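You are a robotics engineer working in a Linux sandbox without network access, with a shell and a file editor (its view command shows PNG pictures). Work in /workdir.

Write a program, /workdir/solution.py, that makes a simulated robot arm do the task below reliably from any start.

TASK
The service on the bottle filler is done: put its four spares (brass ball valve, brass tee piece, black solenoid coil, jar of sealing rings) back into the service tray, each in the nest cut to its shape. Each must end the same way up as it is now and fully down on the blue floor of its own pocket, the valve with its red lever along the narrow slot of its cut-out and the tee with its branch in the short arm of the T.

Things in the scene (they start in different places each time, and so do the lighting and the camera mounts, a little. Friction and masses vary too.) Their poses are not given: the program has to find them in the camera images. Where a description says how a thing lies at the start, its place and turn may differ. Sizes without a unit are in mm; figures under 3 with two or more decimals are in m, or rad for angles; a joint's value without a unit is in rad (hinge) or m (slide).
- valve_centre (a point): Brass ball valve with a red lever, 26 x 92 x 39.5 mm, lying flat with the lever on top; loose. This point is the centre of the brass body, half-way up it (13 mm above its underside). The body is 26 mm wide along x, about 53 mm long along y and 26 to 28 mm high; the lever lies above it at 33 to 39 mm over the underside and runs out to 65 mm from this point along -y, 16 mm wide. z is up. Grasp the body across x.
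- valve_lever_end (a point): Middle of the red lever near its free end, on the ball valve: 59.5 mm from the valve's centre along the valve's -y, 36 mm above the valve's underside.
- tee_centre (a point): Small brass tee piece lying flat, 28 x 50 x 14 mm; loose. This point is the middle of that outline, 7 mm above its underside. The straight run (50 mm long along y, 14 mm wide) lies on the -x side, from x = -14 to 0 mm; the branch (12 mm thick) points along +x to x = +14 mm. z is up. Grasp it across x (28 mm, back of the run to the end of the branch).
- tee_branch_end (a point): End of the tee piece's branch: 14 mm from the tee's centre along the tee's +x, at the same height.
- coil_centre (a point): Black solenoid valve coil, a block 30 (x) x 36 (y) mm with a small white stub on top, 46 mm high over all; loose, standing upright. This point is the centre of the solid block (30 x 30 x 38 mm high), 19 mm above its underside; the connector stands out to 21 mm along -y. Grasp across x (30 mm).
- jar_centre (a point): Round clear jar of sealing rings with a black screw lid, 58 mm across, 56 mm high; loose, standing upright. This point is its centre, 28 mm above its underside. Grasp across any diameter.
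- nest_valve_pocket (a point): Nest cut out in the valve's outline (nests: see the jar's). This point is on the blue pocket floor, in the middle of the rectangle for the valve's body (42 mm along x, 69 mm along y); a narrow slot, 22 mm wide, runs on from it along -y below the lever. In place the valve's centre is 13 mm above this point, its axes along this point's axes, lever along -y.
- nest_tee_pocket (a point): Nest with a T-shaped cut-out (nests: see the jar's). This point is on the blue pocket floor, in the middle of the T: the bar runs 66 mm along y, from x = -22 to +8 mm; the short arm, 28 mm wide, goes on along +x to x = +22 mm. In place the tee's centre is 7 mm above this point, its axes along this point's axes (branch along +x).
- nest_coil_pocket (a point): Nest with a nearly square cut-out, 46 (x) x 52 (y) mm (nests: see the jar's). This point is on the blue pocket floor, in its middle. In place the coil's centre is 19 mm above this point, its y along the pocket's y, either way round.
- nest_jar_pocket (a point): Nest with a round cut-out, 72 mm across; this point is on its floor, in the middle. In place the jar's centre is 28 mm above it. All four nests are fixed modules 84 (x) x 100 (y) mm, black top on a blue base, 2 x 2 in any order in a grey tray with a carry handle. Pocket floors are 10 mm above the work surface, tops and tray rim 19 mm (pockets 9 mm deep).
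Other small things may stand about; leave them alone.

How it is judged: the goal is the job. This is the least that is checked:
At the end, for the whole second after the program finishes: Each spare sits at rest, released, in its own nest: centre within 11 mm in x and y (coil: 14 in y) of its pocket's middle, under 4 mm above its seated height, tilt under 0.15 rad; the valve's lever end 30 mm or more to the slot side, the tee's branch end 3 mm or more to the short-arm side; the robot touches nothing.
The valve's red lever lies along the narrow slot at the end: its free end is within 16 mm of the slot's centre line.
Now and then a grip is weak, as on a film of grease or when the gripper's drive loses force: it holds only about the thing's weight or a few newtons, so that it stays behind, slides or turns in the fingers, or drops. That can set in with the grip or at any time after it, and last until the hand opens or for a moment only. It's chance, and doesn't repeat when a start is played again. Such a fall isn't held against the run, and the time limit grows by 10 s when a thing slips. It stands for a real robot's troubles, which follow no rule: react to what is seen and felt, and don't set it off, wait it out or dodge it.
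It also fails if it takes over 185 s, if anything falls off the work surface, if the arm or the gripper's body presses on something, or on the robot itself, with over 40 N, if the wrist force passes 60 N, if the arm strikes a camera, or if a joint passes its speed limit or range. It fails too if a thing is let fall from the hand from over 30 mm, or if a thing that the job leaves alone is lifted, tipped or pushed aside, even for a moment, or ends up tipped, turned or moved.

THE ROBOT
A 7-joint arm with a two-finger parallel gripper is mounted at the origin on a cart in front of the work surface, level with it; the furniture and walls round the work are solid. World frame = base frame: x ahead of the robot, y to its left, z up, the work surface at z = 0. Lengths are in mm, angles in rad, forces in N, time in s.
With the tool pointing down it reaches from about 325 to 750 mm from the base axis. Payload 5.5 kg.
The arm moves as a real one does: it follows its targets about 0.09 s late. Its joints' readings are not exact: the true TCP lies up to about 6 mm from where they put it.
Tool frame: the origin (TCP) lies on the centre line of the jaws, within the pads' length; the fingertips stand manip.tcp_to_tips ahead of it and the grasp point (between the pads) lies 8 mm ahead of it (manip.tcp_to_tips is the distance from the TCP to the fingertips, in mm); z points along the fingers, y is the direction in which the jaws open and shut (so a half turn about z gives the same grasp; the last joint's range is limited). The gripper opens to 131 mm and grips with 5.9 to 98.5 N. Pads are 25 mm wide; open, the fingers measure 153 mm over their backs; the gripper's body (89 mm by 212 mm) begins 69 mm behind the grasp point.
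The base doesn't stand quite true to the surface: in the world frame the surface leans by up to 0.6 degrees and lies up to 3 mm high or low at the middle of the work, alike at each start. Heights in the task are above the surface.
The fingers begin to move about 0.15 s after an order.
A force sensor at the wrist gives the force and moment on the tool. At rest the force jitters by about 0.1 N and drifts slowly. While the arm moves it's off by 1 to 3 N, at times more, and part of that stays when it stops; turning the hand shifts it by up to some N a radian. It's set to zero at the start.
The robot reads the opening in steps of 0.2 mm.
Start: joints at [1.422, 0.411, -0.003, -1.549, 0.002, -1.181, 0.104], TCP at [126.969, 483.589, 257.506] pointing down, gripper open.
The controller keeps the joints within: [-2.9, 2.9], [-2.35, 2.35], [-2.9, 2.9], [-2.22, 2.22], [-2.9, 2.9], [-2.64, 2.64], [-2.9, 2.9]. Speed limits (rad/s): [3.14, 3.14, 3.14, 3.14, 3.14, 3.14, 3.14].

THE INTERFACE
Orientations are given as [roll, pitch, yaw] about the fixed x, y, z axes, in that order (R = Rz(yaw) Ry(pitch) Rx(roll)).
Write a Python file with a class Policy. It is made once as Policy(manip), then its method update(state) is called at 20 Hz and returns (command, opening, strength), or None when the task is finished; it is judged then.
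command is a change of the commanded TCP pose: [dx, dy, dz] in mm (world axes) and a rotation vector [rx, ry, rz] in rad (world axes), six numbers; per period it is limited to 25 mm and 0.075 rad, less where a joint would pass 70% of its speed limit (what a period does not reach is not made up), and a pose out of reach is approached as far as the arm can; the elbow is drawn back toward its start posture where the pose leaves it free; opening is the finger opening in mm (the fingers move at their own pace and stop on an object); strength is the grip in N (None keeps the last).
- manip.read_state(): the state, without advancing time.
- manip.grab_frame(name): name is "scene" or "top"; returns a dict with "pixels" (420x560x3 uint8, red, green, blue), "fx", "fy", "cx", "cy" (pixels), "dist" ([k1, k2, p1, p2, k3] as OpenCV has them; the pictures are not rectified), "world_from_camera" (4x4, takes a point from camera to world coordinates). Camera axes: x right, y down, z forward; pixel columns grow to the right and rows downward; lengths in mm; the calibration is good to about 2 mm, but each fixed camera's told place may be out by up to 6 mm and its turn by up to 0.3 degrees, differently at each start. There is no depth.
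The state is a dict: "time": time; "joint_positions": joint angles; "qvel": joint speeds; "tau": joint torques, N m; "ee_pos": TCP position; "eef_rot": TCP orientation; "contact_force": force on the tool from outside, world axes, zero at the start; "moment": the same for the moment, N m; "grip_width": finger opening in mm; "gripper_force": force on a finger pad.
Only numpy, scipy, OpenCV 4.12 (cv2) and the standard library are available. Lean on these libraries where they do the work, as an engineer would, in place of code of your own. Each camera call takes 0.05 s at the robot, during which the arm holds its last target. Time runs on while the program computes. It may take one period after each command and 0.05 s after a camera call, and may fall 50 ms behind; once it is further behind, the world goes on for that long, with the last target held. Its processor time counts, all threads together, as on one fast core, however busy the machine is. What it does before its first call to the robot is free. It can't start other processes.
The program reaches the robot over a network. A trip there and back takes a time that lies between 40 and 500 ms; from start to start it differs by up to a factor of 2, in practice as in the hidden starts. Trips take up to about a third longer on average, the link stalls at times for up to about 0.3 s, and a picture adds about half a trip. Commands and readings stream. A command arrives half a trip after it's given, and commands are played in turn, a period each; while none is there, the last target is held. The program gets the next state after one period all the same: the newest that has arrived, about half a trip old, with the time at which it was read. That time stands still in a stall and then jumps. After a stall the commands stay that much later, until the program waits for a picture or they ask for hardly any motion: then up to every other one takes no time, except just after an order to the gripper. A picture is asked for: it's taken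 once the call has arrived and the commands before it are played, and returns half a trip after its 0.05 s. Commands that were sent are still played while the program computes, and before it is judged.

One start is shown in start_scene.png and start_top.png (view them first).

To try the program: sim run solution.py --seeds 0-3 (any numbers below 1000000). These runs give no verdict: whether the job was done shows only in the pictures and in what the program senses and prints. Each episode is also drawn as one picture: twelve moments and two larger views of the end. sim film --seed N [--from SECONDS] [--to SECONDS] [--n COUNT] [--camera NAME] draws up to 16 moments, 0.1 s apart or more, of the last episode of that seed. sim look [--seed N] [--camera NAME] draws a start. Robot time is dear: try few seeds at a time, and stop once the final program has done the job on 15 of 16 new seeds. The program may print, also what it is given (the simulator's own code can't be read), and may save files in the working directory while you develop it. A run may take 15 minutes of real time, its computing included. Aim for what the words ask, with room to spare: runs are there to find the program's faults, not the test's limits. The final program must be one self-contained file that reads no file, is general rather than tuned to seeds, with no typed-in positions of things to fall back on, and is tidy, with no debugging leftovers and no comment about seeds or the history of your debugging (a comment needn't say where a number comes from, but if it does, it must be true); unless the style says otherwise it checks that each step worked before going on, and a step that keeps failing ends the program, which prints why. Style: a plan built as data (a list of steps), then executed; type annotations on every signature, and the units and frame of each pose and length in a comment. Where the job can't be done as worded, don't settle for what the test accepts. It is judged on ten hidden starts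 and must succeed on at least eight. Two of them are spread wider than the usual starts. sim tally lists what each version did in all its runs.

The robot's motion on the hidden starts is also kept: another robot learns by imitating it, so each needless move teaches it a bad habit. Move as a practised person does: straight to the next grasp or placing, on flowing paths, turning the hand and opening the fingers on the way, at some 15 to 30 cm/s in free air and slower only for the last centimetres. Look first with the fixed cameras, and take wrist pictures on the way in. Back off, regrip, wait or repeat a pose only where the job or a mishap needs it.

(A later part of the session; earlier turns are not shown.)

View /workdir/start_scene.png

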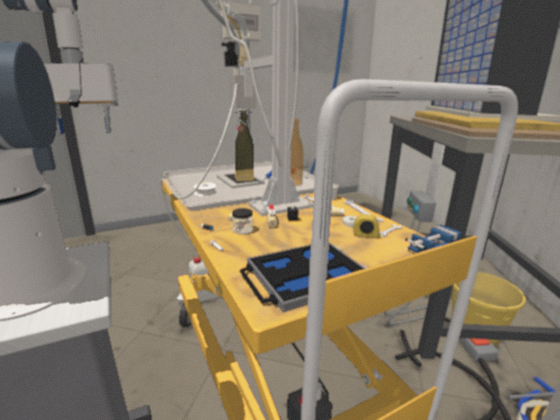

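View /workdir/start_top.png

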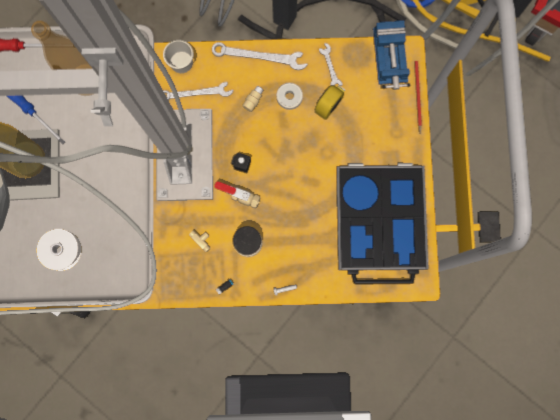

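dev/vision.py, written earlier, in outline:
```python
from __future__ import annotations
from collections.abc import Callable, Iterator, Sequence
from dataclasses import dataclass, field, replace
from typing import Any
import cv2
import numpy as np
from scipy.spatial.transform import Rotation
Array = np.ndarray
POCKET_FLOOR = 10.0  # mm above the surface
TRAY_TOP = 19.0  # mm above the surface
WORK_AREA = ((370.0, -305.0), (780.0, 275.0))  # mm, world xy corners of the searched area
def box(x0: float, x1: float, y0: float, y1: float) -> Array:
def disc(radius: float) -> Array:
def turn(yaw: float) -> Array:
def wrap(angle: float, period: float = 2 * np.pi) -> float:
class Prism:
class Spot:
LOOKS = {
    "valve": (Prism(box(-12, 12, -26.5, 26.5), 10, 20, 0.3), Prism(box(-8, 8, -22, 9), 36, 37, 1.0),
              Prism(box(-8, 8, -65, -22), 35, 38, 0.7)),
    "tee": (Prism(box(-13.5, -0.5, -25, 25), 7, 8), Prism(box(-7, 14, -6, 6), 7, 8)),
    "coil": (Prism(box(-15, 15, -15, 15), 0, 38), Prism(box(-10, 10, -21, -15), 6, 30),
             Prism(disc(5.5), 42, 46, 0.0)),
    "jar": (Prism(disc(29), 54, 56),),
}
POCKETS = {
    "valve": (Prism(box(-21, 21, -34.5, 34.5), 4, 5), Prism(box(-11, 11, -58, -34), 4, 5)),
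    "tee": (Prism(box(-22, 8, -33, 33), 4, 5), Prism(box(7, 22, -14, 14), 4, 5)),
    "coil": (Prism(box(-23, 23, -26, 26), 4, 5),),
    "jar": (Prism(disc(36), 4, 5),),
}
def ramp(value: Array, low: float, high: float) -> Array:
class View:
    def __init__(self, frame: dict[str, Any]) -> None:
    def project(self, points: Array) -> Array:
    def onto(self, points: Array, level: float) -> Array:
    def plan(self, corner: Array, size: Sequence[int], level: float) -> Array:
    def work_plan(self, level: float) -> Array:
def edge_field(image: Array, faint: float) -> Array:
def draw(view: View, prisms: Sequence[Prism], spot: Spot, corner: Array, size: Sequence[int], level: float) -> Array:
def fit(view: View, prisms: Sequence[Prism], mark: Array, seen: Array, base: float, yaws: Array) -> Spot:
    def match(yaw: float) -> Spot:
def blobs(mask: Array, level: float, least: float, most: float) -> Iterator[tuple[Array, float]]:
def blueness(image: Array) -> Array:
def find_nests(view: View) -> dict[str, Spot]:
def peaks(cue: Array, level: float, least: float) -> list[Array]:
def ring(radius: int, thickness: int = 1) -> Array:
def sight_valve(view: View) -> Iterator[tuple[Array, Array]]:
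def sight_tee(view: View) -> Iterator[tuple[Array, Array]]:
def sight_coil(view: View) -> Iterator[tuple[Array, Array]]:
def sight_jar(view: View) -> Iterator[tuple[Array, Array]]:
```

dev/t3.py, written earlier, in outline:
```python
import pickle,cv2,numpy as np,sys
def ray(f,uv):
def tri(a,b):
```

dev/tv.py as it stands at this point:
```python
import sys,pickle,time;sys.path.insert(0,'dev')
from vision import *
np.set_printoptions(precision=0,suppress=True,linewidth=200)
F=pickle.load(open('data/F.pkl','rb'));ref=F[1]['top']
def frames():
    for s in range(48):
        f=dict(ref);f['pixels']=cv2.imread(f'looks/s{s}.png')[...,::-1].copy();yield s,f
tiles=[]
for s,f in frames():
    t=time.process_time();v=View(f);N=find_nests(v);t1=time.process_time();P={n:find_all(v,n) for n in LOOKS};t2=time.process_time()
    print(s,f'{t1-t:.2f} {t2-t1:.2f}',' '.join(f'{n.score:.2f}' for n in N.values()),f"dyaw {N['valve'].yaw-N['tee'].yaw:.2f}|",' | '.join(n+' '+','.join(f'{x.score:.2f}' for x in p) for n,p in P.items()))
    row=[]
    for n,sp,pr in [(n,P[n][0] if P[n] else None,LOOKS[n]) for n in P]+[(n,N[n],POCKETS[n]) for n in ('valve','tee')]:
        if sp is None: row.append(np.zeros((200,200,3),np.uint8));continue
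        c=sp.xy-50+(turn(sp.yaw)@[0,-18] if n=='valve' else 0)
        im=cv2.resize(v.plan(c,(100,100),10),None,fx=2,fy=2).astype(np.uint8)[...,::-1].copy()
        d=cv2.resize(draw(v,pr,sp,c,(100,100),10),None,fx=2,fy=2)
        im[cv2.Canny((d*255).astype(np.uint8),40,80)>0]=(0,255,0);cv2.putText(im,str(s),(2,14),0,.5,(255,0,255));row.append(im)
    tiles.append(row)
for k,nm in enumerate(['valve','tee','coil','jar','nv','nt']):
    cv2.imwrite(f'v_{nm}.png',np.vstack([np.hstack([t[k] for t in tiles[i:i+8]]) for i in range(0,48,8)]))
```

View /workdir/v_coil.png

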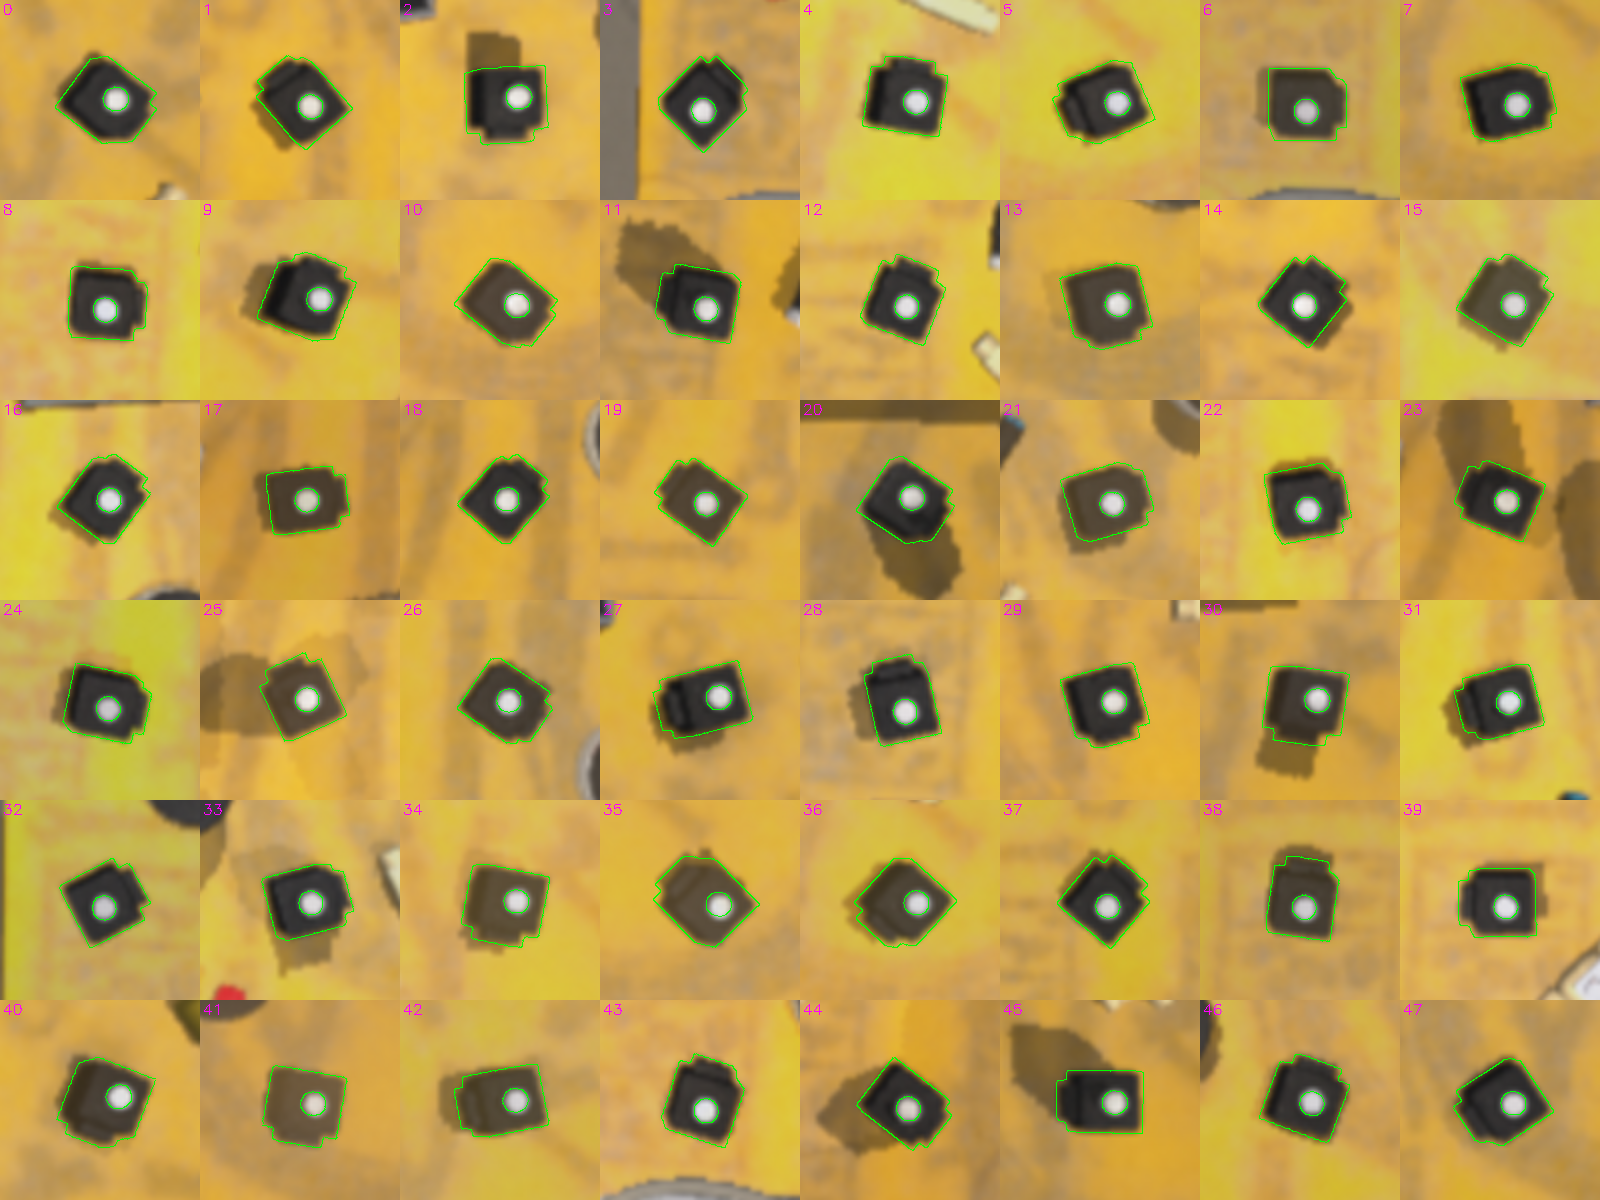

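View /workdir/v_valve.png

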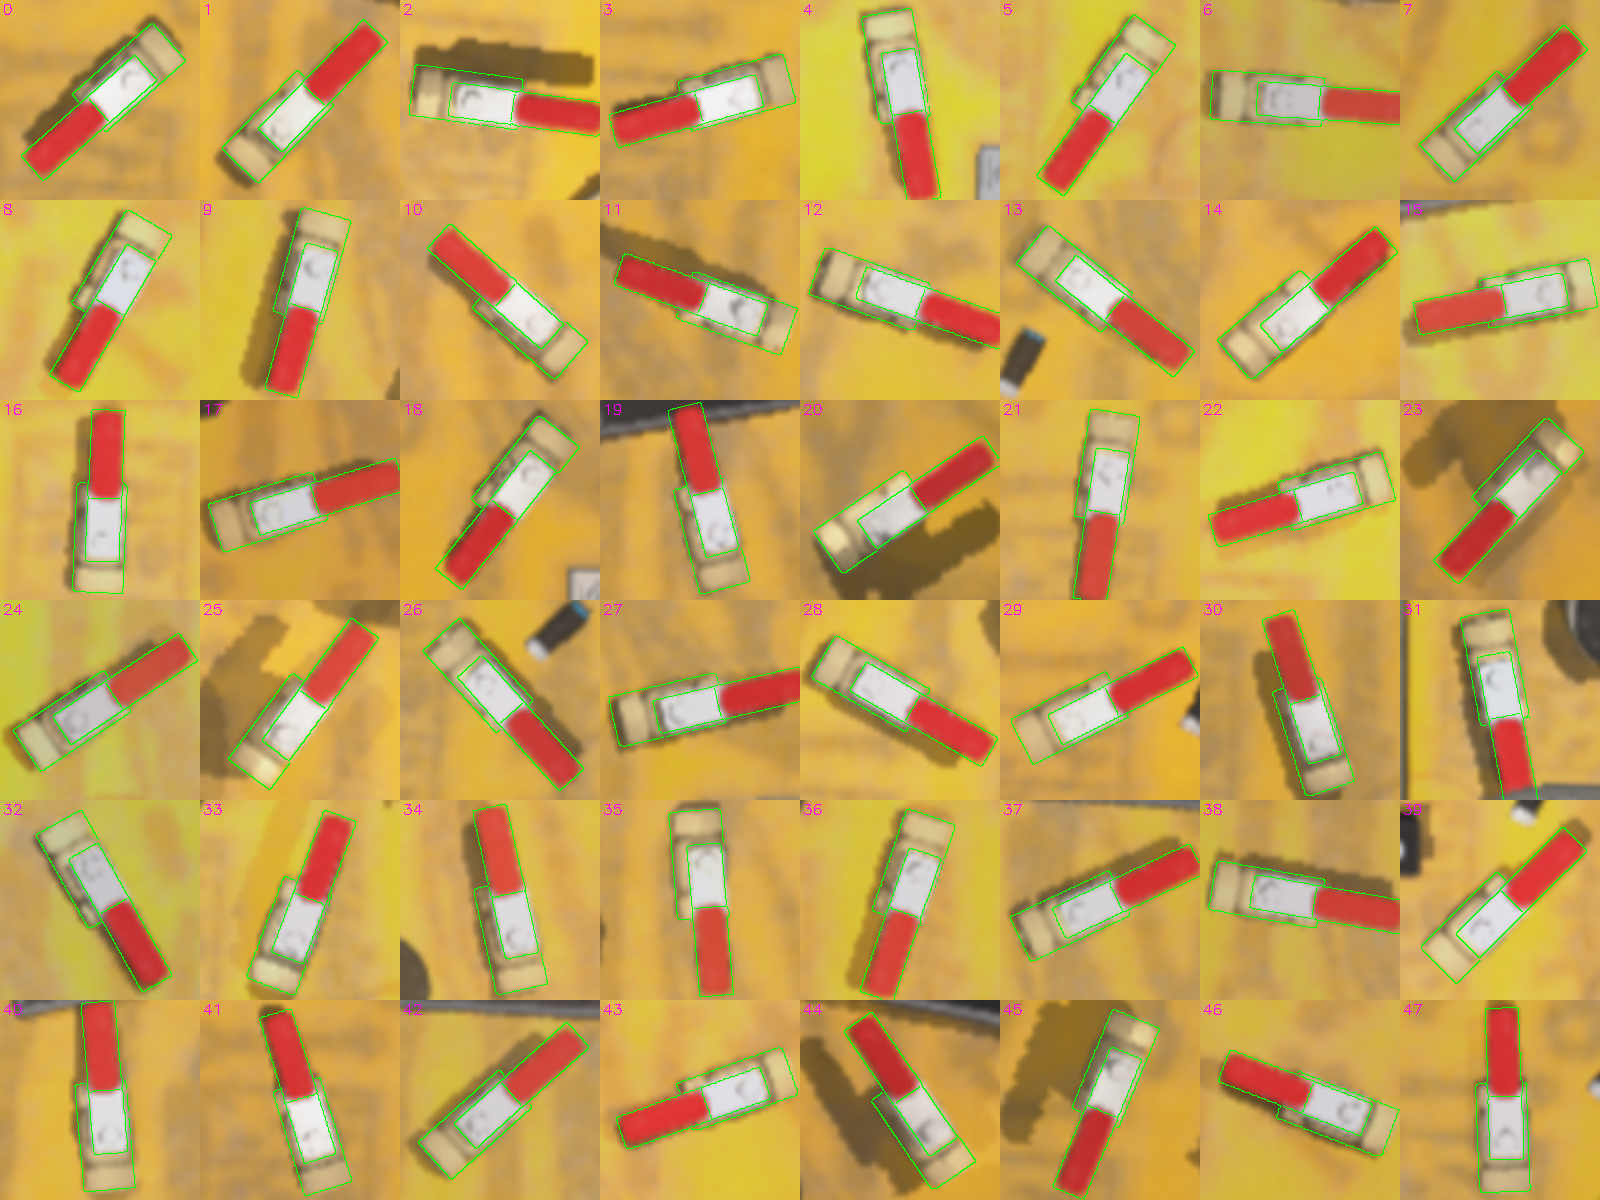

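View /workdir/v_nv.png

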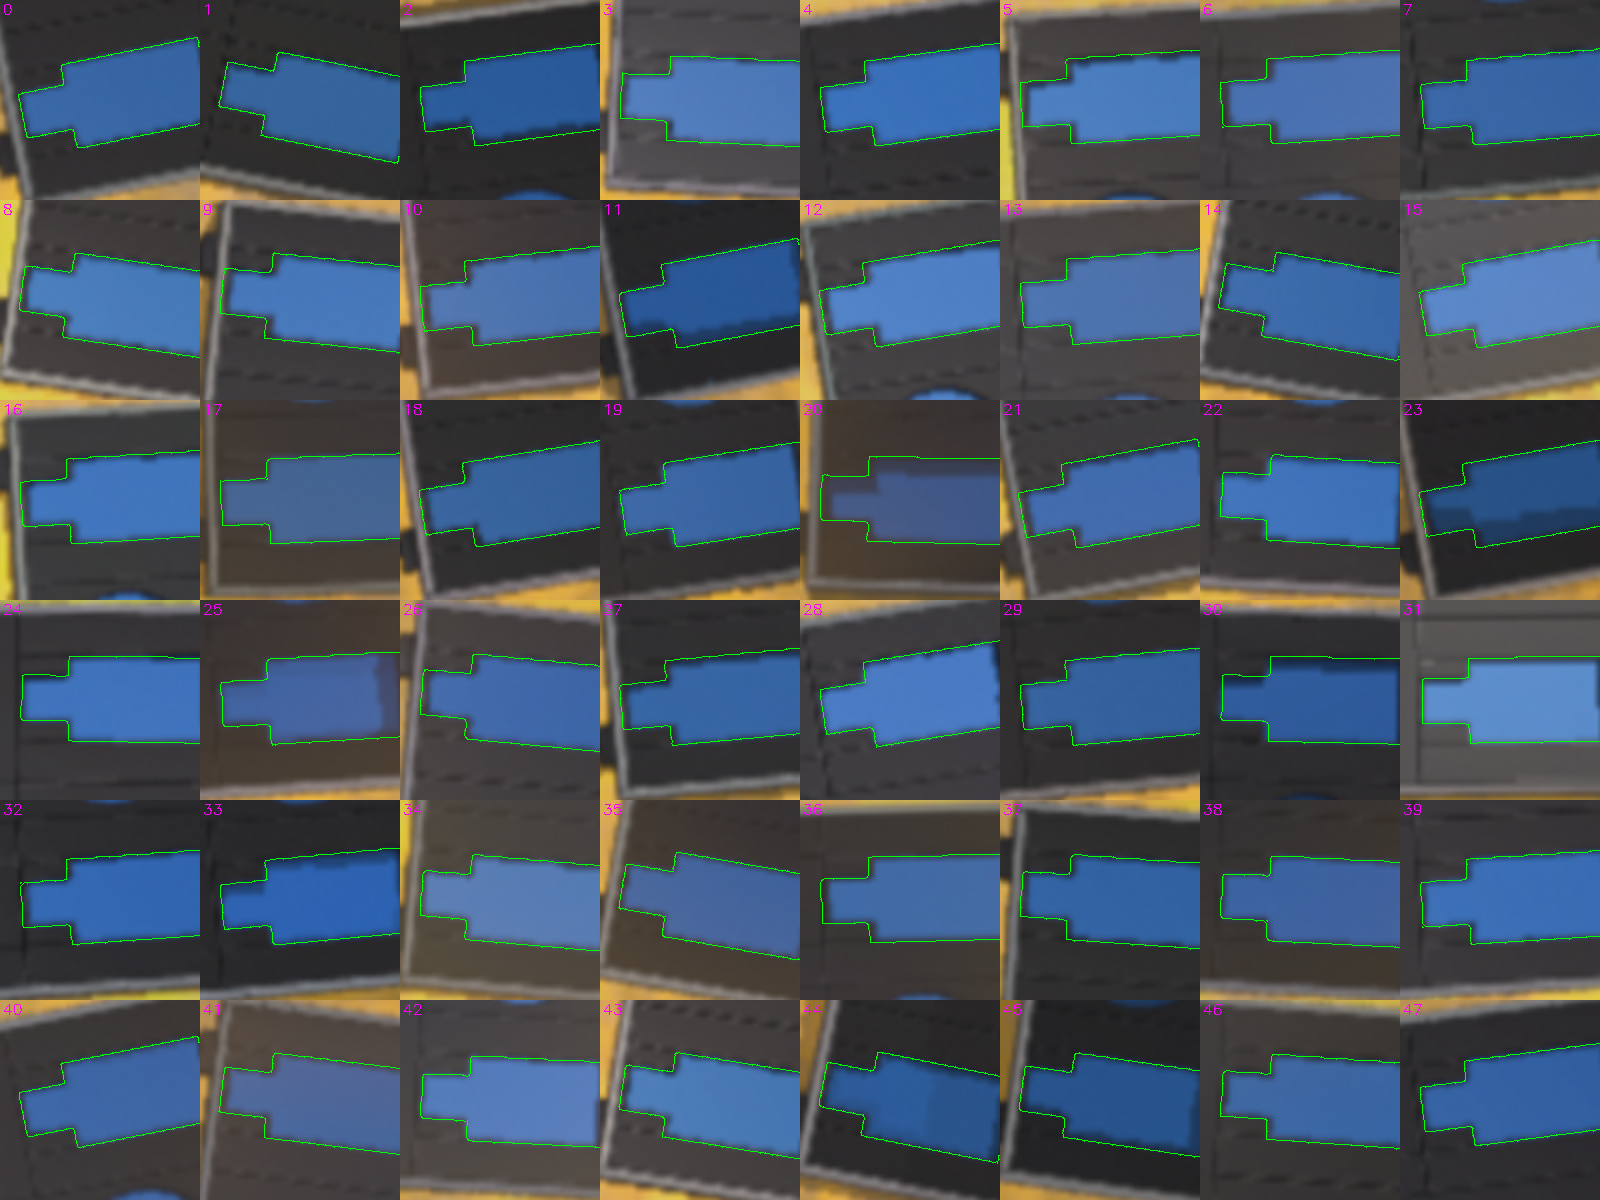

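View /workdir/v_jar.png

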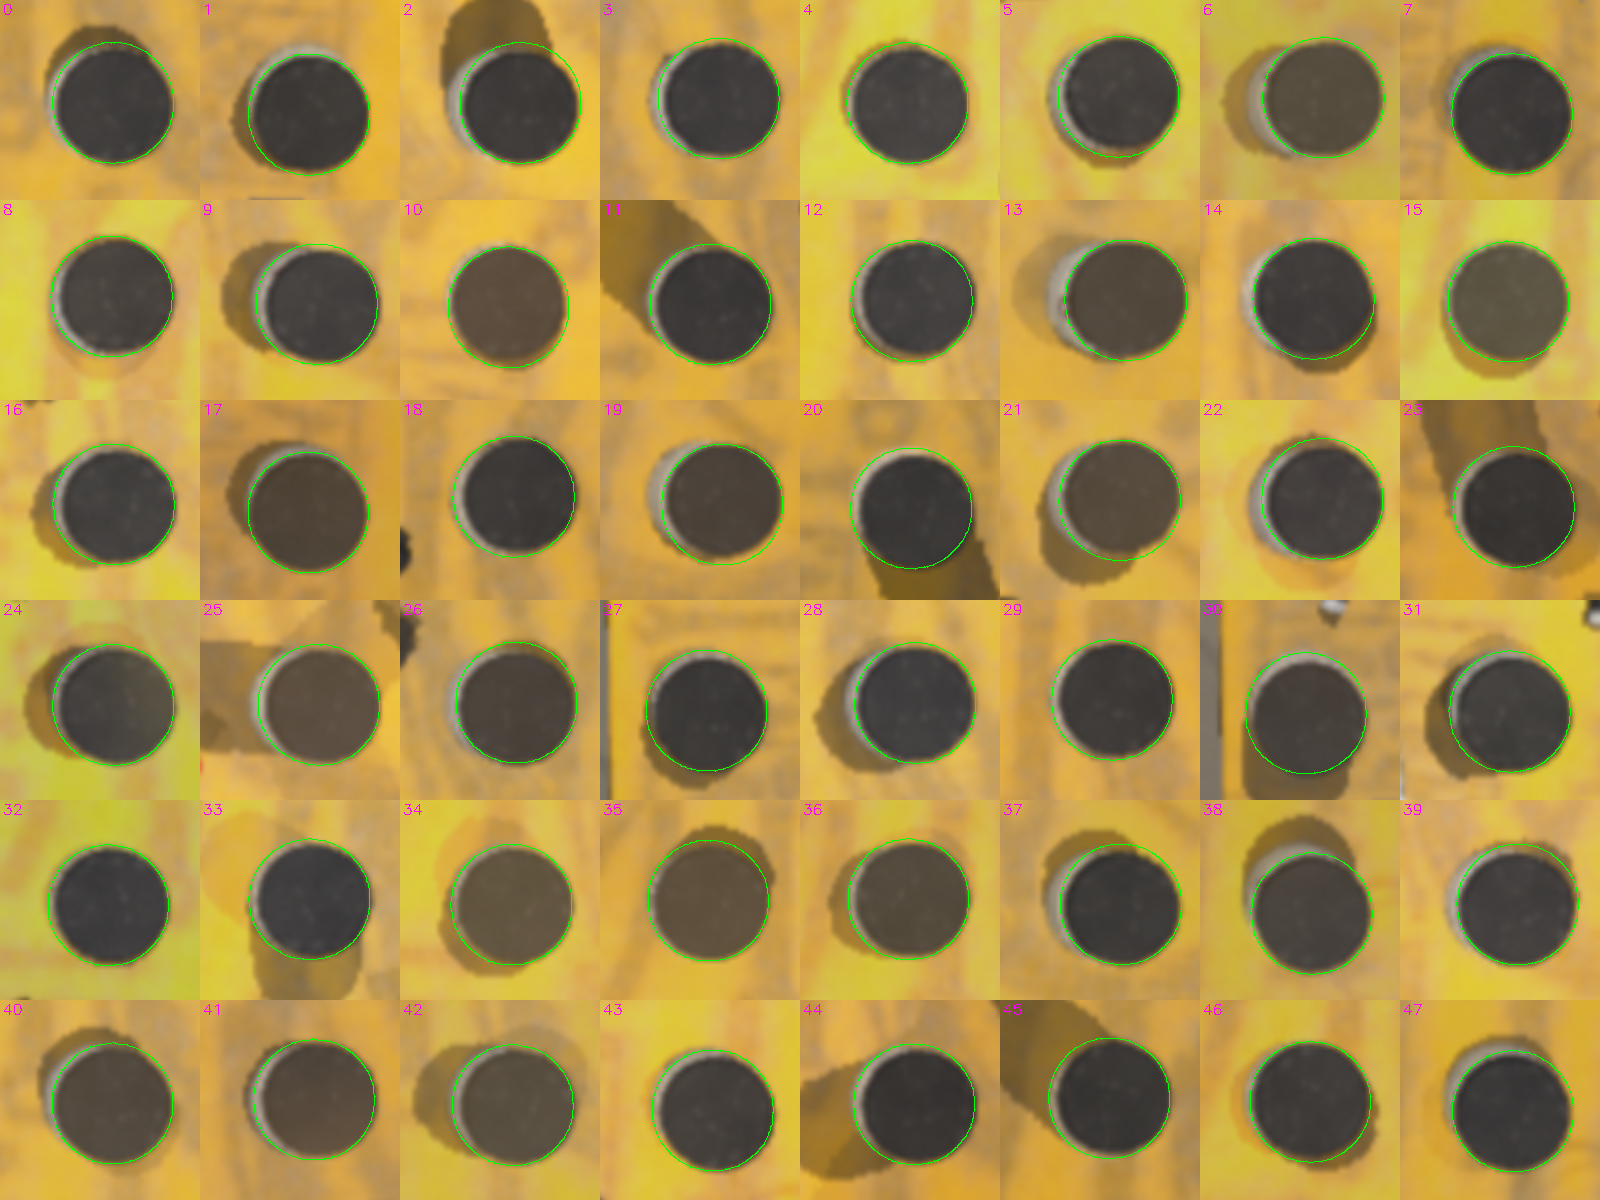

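```bash
cd /workdir; cat > dev/t4.py <<'E'
import sys,pickle,time;sys.path.insert(0,'dev')
from vision import *
np.set_printoptions(precision=1,suppress=True,linewidth=200)
F=pickle.load(open('data/F.pkl','rb'));ref=F[1]['top']
# register each look to the reference picture on the static tools, to get layout statistics
g=lambda a:cv2.cvtColor(a,cv2.COLOR_RGB2GRAY)
sift=cv2.SIFT_create();k0,d0=sift.detectAndCompute(g(ref['pixels']),None)
pts=[];offs=[];ims=[]
for s in range(48):
    im=cv2.imread(f'looks/s{s}.png')[...,::-1].copy();k,d=sift.detectAndCompute(g(im),None)
    m=[a for a,b in cv2.BFMatcher().knnMatch(d,d0,k=2) if a.distance<.75*b.distance and 30<k0[a.trainIdx].pt[1]<310 and k0[a.trainIdx].pt[0]<440]
    A,_=cv2.estimateAffinePartial2D(np.float32([k[a.queryIdx].pt for a in m]),np.float32([k0[a.trainIdx].pt for a in m]),ransacReprojThreshold=1.5)
    f=dict(ref);f['pixels']=cv2.warpAffine(im,A,(560,420),flags=cv2.INTER_CUBIC);v=View(f);ims.append(f)
    N=find_nests(v);P={n:find_all(v,n)[0] for n in LOOKS}
    pts.append([[*P[n].xy,P[n].yaw] for n in P]+[[*N[n].xy,N[n].yaw] for n in P])
    Rm=turn(N['valve'].yaw);o=np.array([(N[n].xy-N['jar'].xy)@Rm for n in ('valve','tee','coil')]);offs.append(o-np.round(o/[84,100])*[84,100])
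pts=np.array(pts);print(pts.min(0),pts.max(0),np.median(offs,0),np.std(offs,0),sep='\n')
pickle.dump(ims,open('data/looks.pkl','wb'))
im=cv2.resize(View(ref).work_plan(0),None,fx=2,fy=2).astype(np.uint8)[...,::-1].copy()
for i,p in enumerate(pts):
    for k,q in enumerate(p): cv2.putText(im,str(i),((q[:2]-WORK_AREA[0])*2).astype(int),0,.4,[(0,0,255),(255,255,255),(0,0,0),(255,0,0)][k%4])
cv2.imwrite('m1.png',im)
for i,p in enumerate(pts):
    for k,q in enumerate(p[:4]):
        if q[0]>590 and q[1]>30: print(i,list(LOOKS)[k],q)
from t3 import ray
o,d=ray(F[1]['top'],(500,262));print([o+d*(y-o[1])/d[1] for y in(-351,)])
o,d=ray(F[1]['scene'],(322,280));print([o+d*(y-o[1])/d[1] for y in(-351,)])
E
python3 dev/t4.py | grep -v hose
```

View /workdir/m1.png

```text
[[ 408.7  -42.7   -3. ]
 [ 418.2  -40.5   -3.1]
 [ 399.3  -65.3   -3. ]
 [ 408.3  -52.7    0. ]
 [ 489.2 -244.3   -1.8]
 [ 462.7 -247.2   -1.8]
 [ 461.7 -248.3   -1.8]
 [ 462.7 -243.4   -1.8]]
[[692.  196.3   3.1]
 [708.1 220.3   2.6]
 [706.3 213.7   3.1]
 [691.3 208.3   0. ]
 [655.6 -79.4  -1.4]
 [665.  -95.1  -1.4]
 [660.7 -83.1  -1.4]
 [653.4 -64.   -1.4]]
[[-0.1 10.6]
 [-0.  -0.1]
 [-0.1  0. ]]
[[0.7 0.9]
 [0.6 0.7]
 [0.6 0.7]]
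0 tee [679.4  63.2   0.5]
2 jar [624.7  45.7   0. ]
5 coil [675.   62.3  -2. ]
6 valve [620.   43.8   1.7]
7 coil [652.7  68.7   1.3]
10 coil [659.7  81.    2.2]
11 valve [615.5  40.8  -1.2]
11 tee [706.8  33.5   1.5]
13 coil [663.3  86.3   2.9]
14 valve [655.7  59.7   0.8]
15 coil [594.3  91.7   0.5]
16 tee [708.1  92.4   1.2]
17 tee [648.4  69.7  -0.7]
18 tee [686.3  39.    2.4]
19 jar [664.3  61.3   0. ]
20 valve [620.2  74.    0.9]
23 tee [672.7  88.3  -1.4]
25 jar [602.7  61.3   0. ]
29 coil [623.7  33.3   2.9]
31 tee [703.   38.3   1.9]
33 tee [629.2  65.1  -0.5]
35 coil [698.7  71.7  -0.8]
36 coil [663.7  68.   -2.4]
37 jar [649.7  72.3   0. ]
41 coil [608.3  66.3  -3. ]
44 valve [639.7  42.1  -0.6]
45 coil [632.7  39.3  -1.6]
board far top (array([ 826.7, -356.7,   95.6]), np.float64(1.8685021554361938))
handle (array([ 593.7, -345.2,  373.7]), np.float64(19.14178462172233)) [(array([ 535.3, -351.3,  369.9]), np.float64(1.6051902437424517)), (array([ 661.2, -351.6,  368.9]), np.float64(0.6959918184344904))]
top az (160, 30) [357.5  29.2] [91.8 39.6] y at x=656,701 [np.float64(158.0), np.float64(177.0)]
top az (180, 72) [357.5  29.2] [92.1 38.9] y at x=656,701 [np.float64(155.0), np.float64(174.0)]
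top az (150, 20) [357.5  29.2] [91.1 41.2] y at x=656,701 [np.float64(164.0), np.float64(184.0)]
top az (80, 10) [357.5  29.2] [83.  55.7] y at x=656,701 [np.float64(229.0), np.float64(260.0)]
top az (140, 98) [357.5  29.2] [83.4 55.2] y at x=656,701 [np.float64(227.0), np.float64(256.0)]
top az (178, 160) [357.5  29.2] [82.8 56. ] y at x=656,701 [np.float64(231.0), np.float64(261.0)]
scene (273, 60) x at y=177,222 [np.float64(631.0), np.float64(653.0)]
scene (292, 60) x at y=177,222 [np.float64(693.0), np.float64(718.0)]
scene (277, 160) x at y=177,222 [np.float64(634.0), np.float64(656.0)]
scene (293, 160) x at y=177,222 [np.float64(692.0), np.float64(717.0)]
[array([665.7, 262.4, 380. ]), array([653. , 252.8, 420. ])]
[array([ 446., -351.,  196.])]
[array([ 447.8, -351. ,   68.5])]
```

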